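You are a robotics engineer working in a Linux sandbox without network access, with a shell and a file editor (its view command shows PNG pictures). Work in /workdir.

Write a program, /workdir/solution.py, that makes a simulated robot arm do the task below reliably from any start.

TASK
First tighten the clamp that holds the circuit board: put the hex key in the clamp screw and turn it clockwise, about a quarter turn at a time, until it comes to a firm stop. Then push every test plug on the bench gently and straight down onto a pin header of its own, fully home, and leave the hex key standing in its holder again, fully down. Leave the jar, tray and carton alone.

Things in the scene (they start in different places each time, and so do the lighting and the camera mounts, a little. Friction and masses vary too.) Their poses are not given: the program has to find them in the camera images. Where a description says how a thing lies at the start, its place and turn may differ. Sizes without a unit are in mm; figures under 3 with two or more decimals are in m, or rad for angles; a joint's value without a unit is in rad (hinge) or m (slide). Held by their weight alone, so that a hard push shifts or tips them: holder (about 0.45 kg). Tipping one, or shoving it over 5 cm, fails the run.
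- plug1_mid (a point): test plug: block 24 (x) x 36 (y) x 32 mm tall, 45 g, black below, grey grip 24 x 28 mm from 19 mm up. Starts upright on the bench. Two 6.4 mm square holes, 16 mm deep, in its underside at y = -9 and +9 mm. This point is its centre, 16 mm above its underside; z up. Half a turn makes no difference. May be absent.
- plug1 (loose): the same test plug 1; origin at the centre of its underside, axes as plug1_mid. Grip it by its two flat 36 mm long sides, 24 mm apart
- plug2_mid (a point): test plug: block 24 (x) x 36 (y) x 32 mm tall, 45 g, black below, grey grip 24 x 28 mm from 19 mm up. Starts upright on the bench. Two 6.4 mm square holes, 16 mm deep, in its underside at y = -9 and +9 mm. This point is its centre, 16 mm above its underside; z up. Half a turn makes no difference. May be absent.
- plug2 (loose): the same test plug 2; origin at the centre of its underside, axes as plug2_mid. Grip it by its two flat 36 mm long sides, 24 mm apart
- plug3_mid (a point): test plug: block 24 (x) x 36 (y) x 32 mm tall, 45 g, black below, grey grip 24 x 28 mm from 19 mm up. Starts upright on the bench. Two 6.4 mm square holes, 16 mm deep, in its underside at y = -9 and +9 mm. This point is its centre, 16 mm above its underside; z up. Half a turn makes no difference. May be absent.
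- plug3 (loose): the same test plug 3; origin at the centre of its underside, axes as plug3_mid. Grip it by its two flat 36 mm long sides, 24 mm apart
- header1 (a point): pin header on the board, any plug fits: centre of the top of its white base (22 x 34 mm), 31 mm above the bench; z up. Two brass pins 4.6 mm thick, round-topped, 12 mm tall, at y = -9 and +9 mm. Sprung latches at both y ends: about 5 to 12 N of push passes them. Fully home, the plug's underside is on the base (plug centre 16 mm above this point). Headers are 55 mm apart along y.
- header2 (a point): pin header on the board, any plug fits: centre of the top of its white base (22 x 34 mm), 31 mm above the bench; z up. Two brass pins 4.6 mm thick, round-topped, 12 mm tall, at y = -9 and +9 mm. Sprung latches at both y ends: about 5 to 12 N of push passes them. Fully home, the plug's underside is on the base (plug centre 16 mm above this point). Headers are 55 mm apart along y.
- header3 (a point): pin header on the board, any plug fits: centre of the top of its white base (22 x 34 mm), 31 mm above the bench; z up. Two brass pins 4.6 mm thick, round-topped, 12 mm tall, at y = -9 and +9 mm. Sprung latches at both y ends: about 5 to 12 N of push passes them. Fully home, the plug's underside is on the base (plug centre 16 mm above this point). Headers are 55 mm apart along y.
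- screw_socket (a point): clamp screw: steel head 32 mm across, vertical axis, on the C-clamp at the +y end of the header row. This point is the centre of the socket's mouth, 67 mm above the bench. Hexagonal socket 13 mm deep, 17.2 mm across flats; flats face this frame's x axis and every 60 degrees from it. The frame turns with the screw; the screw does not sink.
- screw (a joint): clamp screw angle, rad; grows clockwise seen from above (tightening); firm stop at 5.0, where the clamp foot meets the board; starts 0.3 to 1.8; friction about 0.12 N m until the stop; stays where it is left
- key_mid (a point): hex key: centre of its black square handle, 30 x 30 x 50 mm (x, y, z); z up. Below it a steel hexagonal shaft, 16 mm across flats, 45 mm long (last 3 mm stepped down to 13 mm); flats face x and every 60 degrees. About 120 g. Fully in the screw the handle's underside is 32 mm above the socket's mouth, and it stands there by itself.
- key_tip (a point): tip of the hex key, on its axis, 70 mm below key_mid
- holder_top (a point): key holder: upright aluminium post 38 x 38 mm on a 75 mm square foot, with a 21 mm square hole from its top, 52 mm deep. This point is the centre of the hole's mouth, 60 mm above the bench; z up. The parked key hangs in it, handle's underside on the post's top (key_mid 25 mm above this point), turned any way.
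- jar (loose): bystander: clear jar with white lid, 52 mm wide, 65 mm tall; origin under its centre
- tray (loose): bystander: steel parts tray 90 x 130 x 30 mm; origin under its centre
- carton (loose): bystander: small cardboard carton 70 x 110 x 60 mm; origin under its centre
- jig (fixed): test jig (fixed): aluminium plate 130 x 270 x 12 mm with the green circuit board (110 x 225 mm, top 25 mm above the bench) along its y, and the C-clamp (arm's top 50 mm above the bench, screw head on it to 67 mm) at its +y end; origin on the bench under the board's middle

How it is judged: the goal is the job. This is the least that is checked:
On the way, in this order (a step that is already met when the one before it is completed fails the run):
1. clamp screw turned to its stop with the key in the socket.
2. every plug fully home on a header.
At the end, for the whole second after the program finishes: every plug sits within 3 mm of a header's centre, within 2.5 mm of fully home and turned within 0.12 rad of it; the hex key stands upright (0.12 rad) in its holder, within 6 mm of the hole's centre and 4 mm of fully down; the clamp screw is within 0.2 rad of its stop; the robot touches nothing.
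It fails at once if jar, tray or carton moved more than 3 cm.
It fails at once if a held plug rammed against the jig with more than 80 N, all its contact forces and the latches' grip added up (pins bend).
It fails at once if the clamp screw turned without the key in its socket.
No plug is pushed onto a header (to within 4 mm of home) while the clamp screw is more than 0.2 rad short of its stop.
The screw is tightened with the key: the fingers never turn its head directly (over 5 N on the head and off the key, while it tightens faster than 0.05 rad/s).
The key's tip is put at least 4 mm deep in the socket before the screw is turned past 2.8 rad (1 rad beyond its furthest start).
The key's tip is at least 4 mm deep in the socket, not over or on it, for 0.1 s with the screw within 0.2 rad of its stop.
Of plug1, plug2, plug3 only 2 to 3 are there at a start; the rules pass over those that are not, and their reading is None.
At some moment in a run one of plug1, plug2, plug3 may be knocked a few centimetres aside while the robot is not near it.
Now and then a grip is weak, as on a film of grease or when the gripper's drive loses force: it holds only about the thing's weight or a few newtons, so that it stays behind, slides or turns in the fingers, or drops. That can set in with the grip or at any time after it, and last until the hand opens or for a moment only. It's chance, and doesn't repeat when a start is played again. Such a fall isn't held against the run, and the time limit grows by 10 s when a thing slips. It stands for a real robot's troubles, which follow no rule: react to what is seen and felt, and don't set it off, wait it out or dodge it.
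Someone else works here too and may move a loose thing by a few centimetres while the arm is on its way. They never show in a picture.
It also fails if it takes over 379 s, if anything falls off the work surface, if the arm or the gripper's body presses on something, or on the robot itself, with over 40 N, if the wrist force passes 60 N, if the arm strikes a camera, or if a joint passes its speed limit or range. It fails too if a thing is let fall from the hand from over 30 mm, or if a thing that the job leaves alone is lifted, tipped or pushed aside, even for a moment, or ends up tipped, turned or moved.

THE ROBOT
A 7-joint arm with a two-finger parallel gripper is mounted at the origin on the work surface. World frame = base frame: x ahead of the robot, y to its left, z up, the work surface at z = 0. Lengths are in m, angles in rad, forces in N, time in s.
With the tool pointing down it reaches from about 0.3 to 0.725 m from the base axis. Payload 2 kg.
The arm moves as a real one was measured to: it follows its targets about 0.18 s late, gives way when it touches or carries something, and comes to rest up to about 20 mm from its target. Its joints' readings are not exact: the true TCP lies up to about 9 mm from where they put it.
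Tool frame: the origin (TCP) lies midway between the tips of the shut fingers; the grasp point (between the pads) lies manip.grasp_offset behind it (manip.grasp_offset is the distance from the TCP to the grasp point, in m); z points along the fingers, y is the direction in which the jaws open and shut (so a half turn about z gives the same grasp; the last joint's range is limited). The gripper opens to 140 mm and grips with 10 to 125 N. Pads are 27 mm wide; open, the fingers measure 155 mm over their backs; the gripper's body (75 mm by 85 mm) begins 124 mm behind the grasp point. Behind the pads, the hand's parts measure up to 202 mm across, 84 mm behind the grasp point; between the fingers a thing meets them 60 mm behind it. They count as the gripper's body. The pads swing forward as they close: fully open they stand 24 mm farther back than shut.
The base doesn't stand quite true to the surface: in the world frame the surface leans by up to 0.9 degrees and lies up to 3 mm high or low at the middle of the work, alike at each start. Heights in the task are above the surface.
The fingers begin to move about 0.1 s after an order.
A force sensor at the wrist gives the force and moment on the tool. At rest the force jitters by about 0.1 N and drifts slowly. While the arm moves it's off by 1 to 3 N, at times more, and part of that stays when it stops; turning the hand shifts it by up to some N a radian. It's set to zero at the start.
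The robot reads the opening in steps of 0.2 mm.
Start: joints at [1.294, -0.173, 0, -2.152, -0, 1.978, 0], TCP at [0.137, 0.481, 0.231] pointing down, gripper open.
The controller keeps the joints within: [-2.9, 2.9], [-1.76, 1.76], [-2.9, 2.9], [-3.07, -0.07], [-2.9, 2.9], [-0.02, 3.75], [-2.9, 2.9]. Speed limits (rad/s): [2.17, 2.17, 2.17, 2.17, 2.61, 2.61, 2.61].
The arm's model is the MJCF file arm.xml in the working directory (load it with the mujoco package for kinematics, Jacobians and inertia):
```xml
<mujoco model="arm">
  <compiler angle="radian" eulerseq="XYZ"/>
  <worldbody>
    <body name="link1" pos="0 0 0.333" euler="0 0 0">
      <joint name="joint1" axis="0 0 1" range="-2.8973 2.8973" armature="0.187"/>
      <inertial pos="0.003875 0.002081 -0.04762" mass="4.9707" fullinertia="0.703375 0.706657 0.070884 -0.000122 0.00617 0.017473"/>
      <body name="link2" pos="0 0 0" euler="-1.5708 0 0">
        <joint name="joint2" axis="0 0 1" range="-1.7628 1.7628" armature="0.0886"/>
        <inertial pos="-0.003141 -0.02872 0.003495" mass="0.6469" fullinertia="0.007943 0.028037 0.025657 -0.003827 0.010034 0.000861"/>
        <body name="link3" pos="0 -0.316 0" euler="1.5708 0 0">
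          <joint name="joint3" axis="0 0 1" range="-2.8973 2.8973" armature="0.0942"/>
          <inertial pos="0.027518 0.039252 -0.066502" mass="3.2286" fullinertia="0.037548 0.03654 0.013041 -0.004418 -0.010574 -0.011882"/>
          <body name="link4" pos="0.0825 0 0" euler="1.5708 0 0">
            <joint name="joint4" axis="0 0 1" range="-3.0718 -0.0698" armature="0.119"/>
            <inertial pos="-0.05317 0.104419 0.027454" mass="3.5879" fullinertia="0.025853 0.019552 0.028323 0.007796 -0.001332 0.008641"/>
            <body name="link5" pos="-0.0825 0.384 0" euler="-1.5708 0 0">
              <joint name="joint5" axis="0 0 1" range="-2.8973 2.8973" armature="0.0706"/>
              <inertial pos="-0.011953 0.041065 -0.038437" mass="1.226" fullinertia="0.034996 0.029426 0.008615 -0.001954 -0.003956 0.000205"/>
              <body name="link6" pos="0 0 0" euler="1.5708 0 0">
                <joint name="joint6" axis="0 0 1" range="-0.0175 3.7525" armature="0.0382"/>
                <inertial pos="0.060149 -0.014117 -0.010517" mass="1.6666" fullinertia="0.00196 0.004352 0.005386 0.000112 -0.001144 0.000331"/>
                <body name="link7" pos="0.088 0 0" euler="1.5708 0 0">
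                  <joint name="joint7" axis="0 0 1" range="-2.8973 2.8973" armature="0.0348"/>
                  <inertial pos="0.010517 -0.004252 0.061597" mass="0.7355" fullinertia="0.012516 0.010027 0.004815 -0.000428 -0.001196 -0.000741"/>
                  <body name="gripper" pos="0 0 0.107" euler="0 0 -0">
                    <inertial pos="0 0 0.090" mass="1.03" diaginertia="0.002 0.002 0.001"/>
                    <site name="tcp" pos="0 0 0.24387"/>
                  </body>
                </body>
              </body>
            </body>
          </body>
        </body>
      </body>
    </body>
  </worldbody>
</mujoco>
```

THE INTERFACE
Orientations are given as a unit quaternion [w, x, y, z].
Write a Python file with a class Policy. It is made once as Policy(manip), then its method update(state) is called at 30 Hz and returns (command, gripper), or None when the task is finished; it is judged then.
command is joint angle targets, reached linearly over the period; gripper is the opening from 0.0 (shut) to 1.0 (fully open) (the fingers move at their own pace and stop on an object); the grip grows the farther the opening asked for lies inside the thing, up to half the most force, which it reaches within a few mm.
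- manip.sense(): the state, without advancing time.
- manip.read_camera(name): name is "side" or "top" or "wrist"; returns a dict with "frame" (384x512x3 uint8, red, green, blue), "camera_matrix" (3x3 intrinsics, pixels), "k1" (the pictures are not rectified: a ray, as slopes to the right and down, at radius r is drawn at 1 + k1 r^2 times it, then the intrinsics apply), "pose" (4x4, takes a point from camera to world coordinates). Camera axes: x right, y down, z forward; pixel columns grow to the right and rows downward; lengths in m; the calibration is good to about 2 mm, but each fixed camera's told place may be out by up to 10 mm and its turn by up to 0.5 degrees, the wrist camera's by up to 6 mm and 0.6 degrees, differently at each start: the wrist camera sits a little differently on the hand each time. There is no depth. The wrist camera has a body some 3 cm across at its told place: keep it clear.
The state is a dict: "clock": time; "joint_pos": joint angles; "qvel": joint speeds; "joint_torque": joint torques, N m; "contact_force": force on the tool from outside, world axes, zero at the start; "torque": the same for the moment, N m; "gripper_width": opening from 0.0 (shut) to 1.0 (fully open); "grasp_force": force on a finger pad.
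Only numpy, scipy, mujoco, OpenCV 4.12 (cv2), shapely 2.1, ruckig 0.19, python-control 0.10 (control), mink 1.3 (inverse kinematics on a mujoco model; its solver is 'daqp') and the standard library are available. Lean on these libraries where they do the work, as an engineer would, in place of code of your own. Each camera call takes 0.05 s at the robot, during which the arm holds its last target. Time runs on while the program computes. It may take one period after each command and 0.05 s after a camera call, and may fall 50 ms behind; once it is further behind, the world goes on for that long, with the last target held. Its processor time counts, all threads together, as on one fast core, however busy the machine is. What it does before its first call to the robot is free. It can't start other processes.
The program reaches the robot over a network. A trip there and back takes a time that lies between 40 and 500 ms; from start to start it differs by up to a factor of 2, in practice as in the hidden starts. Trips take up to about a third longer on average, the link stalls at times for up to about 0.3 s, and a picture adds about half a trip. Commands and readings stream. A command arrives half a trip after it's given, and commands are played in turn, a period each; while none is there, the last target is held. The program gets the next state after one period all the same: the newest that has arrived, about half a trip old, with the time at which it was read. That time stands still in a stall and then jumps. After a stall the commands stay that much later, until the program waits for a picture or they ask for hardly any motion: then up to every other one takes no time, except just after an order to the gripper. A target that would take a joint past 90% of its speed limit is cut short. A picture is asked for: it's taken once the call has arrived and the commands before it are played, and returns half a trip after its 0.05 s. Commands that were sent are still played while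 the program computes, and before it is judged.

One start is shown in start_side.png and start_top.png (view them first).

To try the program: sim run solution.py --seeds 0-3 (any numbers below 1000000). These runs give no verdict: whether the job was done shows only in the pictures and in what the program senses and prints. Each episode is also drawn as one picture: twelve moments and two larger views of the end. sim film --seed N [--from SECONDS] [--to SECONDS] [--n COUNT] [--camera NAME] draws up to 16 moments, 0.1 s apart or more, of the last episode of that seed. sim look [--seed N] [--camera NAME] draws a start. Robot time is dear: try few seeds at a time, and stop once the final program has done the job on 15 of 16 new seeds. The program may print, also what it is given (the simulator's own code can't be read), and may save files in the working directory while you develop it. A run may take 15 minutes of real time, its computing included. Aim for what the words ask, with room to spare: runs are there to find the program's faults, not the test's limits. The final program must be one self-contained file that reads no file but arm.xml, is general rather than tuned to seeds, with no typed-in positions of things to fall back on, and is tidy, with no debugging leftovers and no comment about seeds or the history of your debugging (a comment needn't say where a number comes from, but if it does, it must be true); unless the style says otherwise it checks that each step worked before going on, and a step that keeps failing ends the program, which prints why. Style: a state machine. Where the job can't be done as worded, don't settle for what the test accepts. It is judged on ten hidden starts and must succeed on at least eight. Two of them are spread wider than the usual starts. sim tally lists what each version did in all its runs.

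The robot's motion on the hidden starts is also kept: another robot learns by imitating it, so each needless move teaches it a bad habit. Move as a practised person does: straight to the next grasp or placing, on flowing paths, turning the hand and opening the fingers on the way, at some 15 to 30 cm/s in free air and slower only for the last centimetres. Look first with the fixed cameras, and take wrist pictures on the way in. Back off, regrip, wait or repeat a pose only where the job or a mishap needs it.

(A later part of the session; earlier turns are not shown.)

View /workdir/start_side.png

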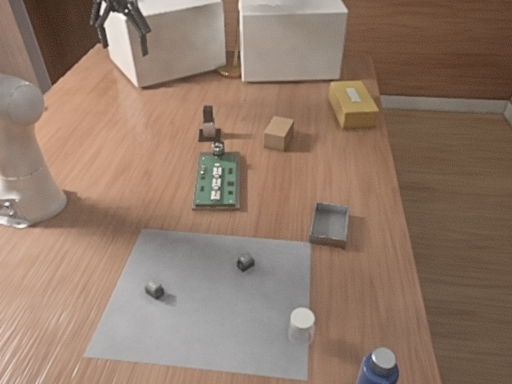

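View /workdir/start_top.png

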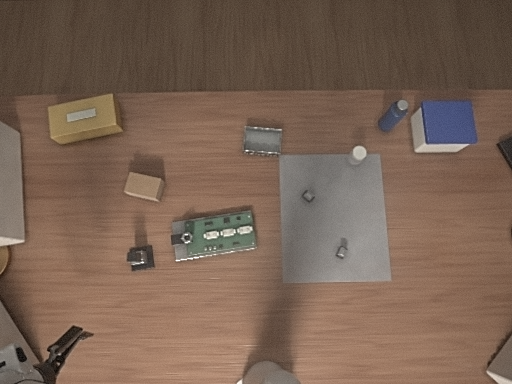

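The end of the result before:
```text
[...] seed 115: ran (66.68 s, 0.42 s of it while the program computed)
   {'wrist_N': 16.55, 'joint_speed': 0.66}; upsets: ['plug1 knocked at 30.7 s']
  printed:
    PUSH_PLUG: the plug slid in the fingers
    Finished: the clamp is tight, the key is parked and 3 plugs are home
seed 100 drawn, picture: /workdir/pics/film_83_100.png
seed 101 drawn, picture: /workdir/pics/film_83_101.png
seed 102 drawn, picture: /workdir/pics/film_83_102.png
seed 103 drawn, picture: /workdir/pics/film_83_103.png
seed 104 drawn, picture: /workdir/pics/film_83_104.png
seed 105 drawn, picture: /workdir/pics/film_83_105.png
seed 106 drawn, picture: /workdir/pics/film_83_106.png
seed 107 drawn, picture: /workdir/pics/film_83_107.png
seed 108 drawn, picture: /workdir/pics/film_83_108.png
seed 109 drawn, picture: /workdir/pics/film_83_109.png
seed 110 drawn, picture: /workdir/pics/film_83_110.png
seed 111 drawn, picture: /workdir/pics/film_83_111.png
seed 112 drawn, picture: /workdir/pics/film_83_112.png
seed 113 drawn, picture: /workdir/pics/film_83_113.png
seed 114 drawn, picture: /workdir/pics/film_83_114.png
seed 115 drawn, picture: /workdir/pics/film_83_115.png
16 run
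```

```bash
cd /workdir; python - <<'P'
import cv2,numpy as np
for k,name in ((0,'v.png'),(8,'v1.png')):
    T=[]
    for s in range(100+k,108+k):
        im=cv2.imread(f'pics/film_83_{s}.png')
        side=np.vstack([im[0:225,0:300],im[450:675,900:1200]]); w=im[675:1125,120:480]; top=cv2.resize(im[775:1075,680:1160],(360,225))
        side=np.hstack([cv2.resize(im[20:225,50:260],(230,225)),cv2.resize(im[470:675,950:1160],(230,225))])
        t=np.vstack([side,cv2.resize(im[675:1125,70:530],(460,450))]); cv2.putText(t,str(s),(5,260),0,1,(0,255,255),2); T.append(t)
    cv2.imwrite(name,np.vstack([np.hstack(T[:4]),np.hstack(T[4:])]))
P
sim tally
```

View /workdir/v.png

View /workdir/v1.png

```text
versions 1-1: 2 runs
version 2, dev/p1.py: 2 runs, on seeds 0-1; peak wrist force 2 N, highest fall 0 mm, largest shift of a thing to be left alone 0 mm
version 3, dev/p0.py: 24 runs, on seeds 0-23; peak wrist force 0 N, highest fall 0 mm, largest shift of a thing to be left alone 0 mm
version 4, dev/cur.py: 2 runs, on seeds 2-3; peak wrist force 32 N, highest fall 26 mm, largest shift of a thing to be left alone 0 mm
version 5, dev/cur.py: 2 runs, on seeds 5,22; peak wrist force 23 N, highest fall 0 mm, largest shift of a thing to be left alone 0 mm
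version 6, dev/cur.py: 2 runs, on seeds 2-3; peak wrist force 6 N, highest fall 0 mm, largest shift of a thing to be left alone 0 mm
version 7, dev/cur.py: 3 runs, on seeds 2-4; peak wrist force 14 N, highest fall 0 mm, largest shift of a thing to be left alone 0 mm
version 8, dev/cur.py: 8 runs, on seeds 5-12; peak wrist force 17 N, highest fall 0 mm, largest shift of a thing to be left alone 7 mm
version 9, dev/cur.py: 6 runs, on seeds 6,11-15; peak wrist force 20 N, highest fall 0 mm, largest shift of a thing to be left alone 0 mm
version 10, dev/cur.py: 2 runs, on seeds 15-16; peak wrist force 16 N, highest fall 0 mm, largest shift of a thing to be left alone 0 mm
version 11, dev/cur.py: 4 runs, on seeds 17-20; peak wrist force 17 N, highest fall 0 mm, largest shift of a thing to be left alone 0 mm
version 12, dev/cur.py: 10 runs, on seeds 24-33; peak wrist force 17 N, highest fall 0 mm, largest shift of a thing to be left alone 0 mm
version 13, solution.py as it stands: 16 runs, on seeds 100-115; peak wrist force 20 N, highest fall 0 mm, largest shift of a thing to be left alone 0 mm
```

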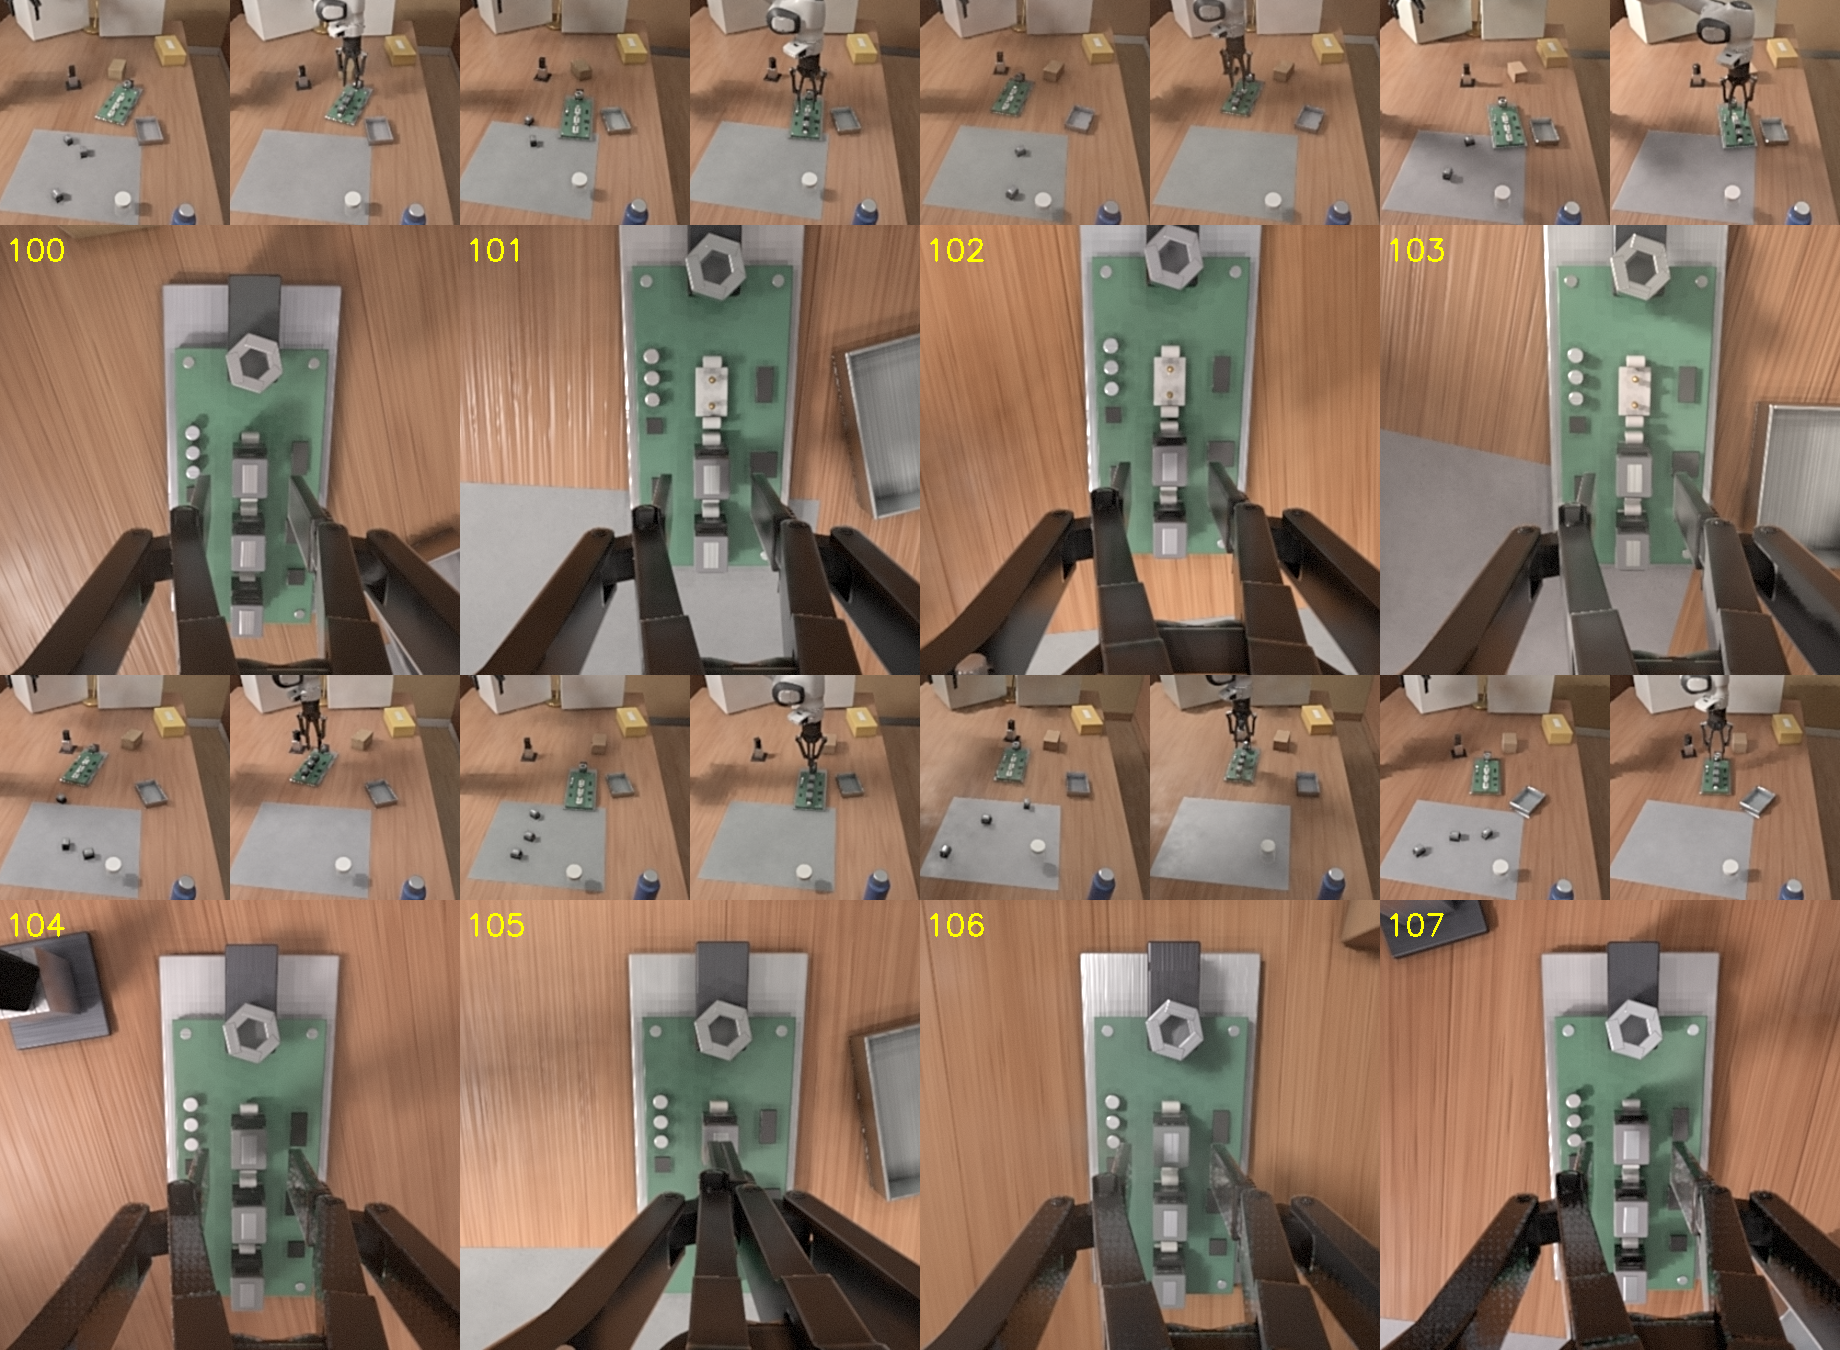

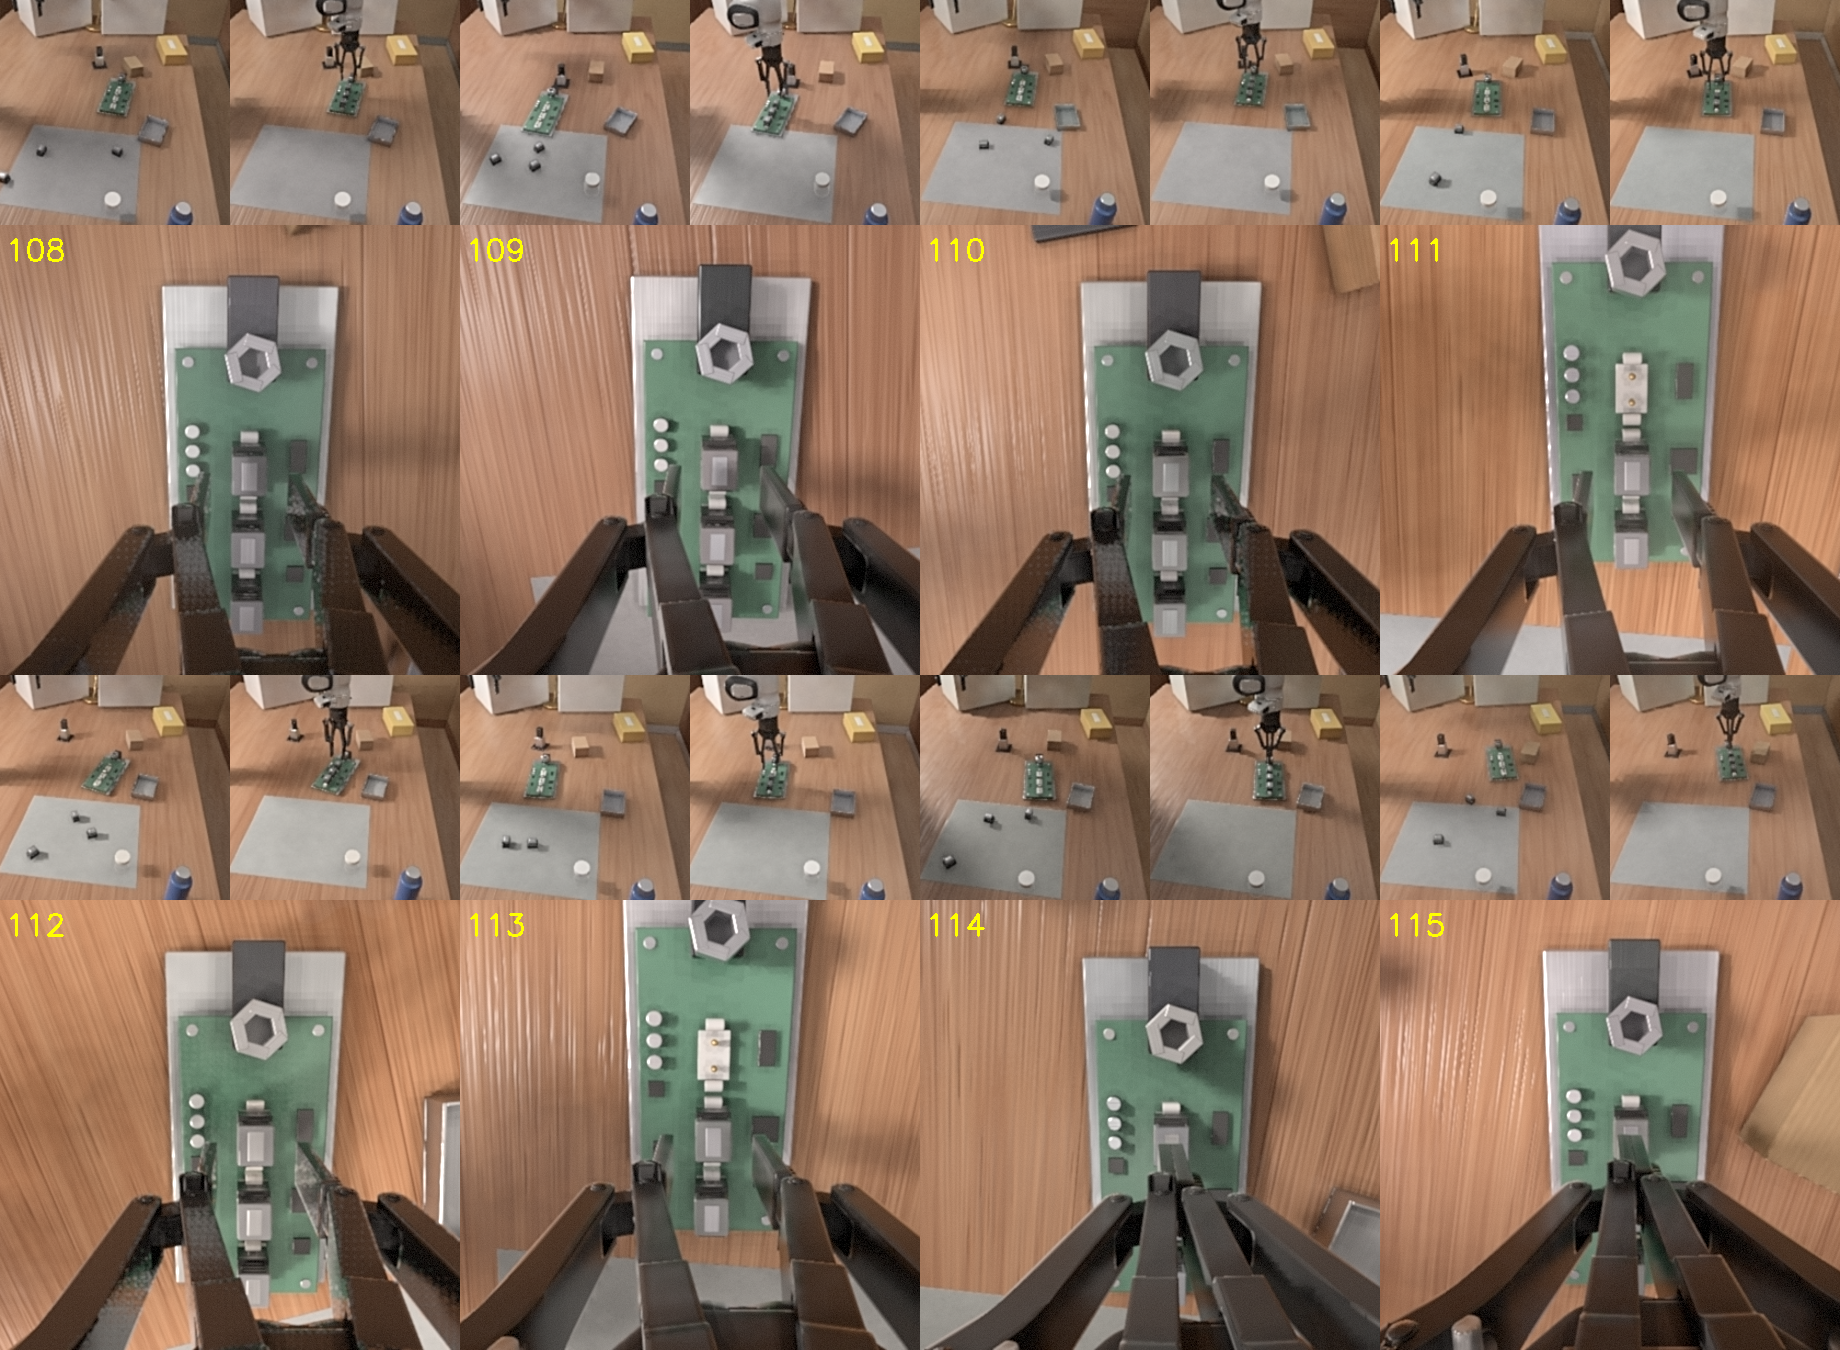

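```bash
cd /workdir; python - <<'P'
import cv2,numpy as np
rows=[]
for s in (102,104,106,109,110,113):
    im=cv2.imread(f'pics/film_83_{s}.png'); r=[]
    for k in (0,7,8,9,10,11):
        y,x=225*(k//4),300*(k%4); t=cv2.resize(im[y+35:y+135,x+85:x+205],(288,240),interpolation=cv2.INTER_CUBIC); r.append(t)
    cv2.putText(r[0],str(s),(5,30),0,1,(0,255,255),2); rows.append(np.hstack(r))
cv2.imwrite('v.png',np.vstack(rows))
P
grep -c knocked final.txt; grep -c "was moved" final.txt; grep -nE "open\(|pickle|import " solution.py
```

View /workdir/v.png

```text
14
4
8:import collections
9:import functools
10:import itertools
11:from enum import Enum, auto
12:from typing import NamedTuple
14:import cv2
15:import mink
16:import mujoco
17:import numpy as np
18:import ruckig
```

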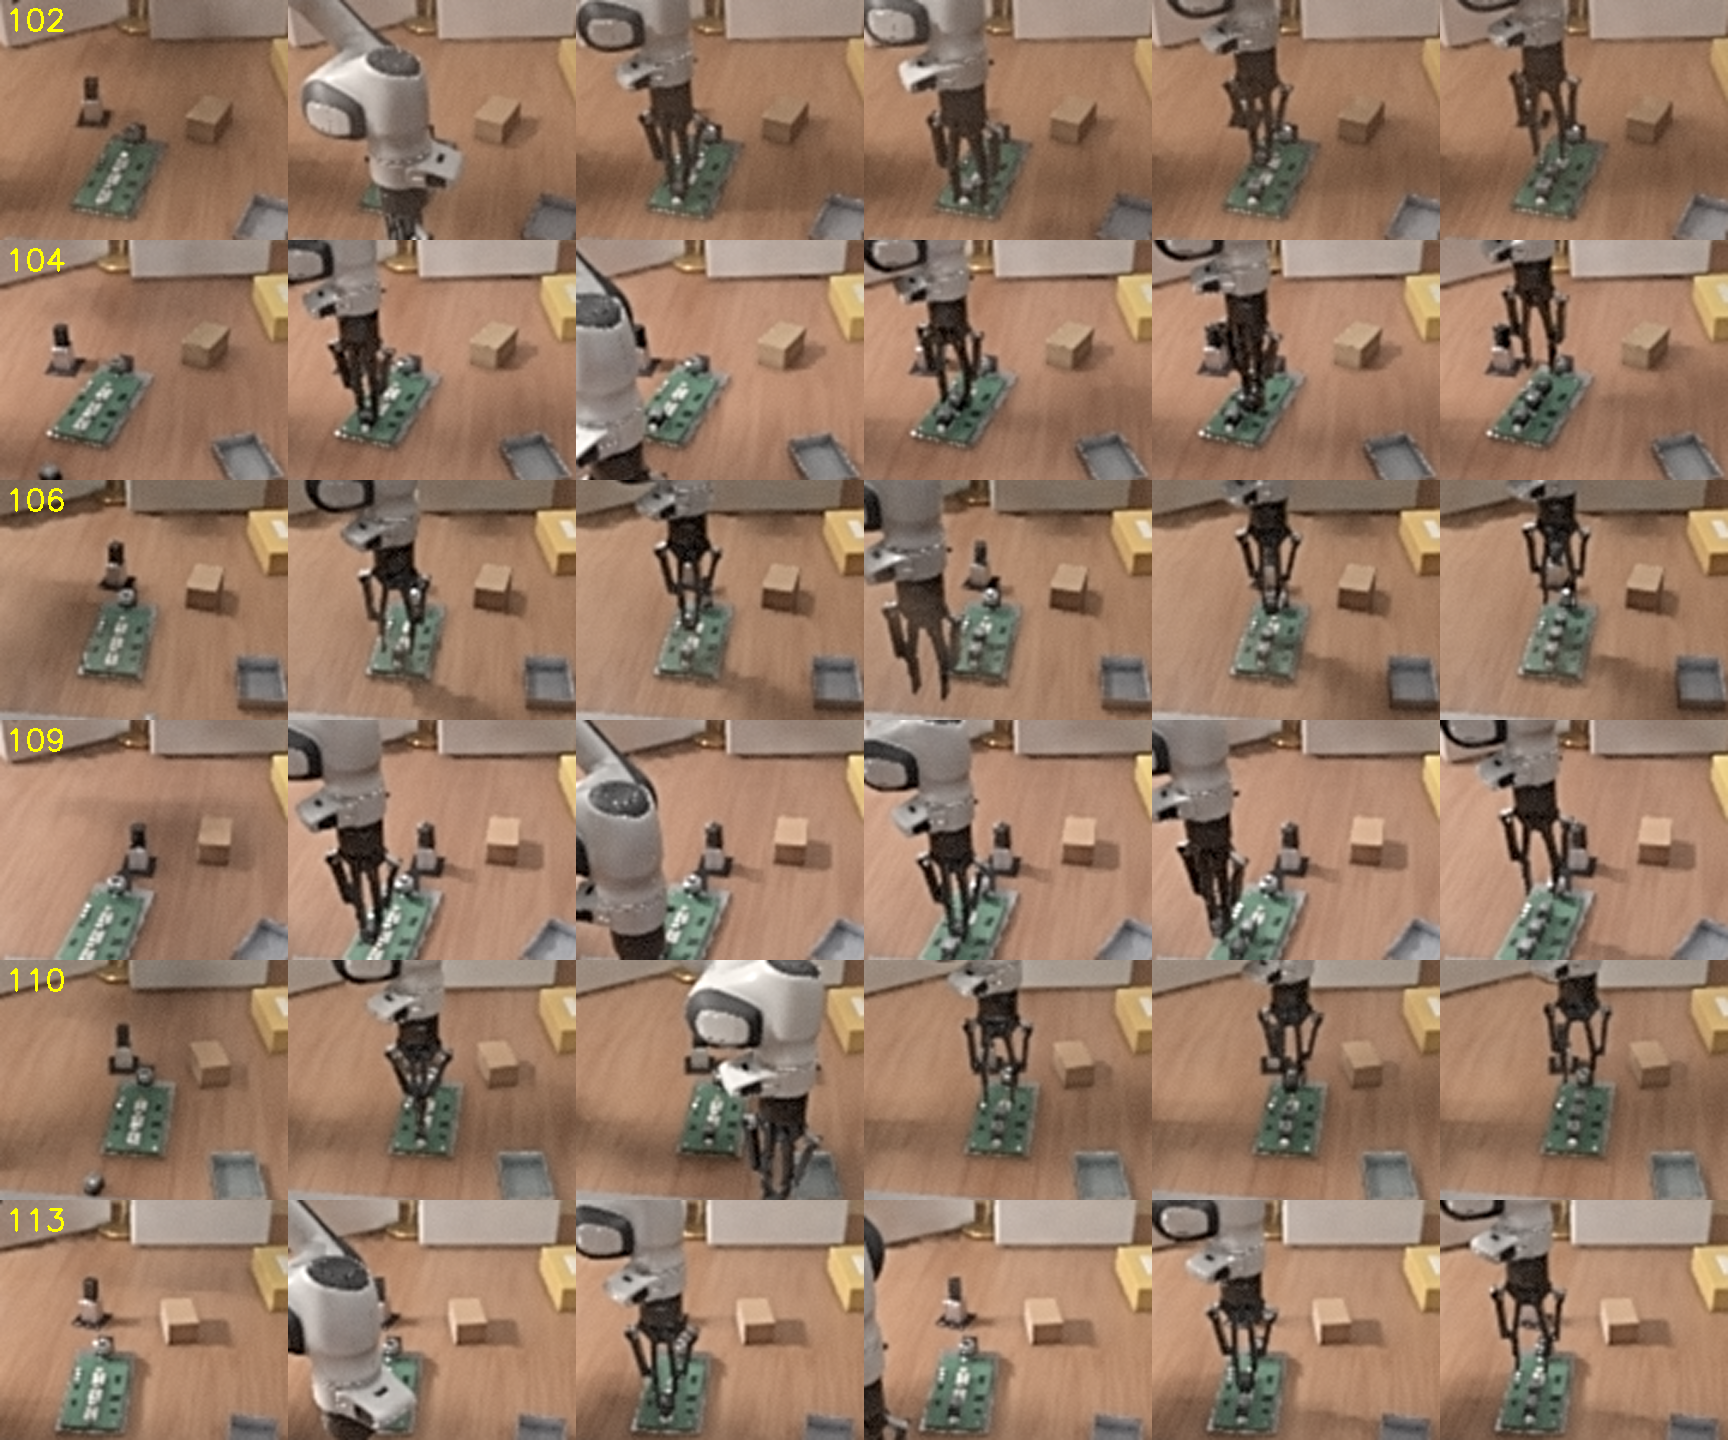

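```bash
cd /workdir; sim film --seed 102 --from 34 --to 56 --n 12 --camera top; cp $(ls -t pics/*.png | head -1) v.png
```

View /workdir/v.png

```text
picture: /workdir/pics/part_0_102.png
```

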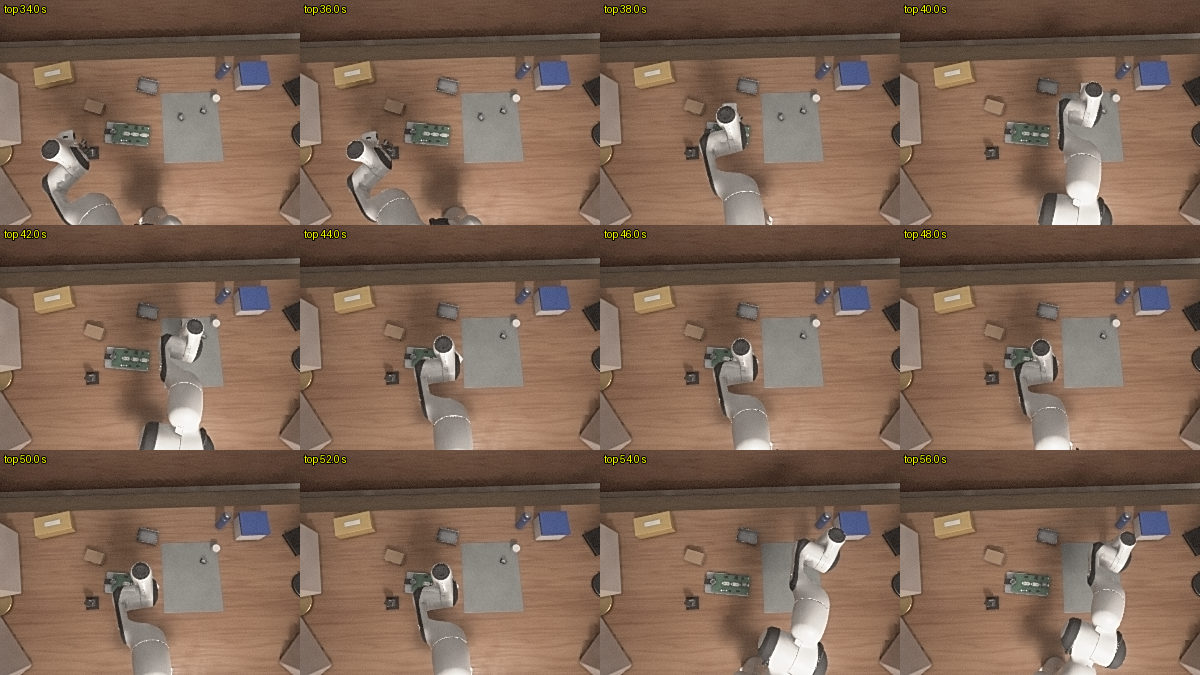

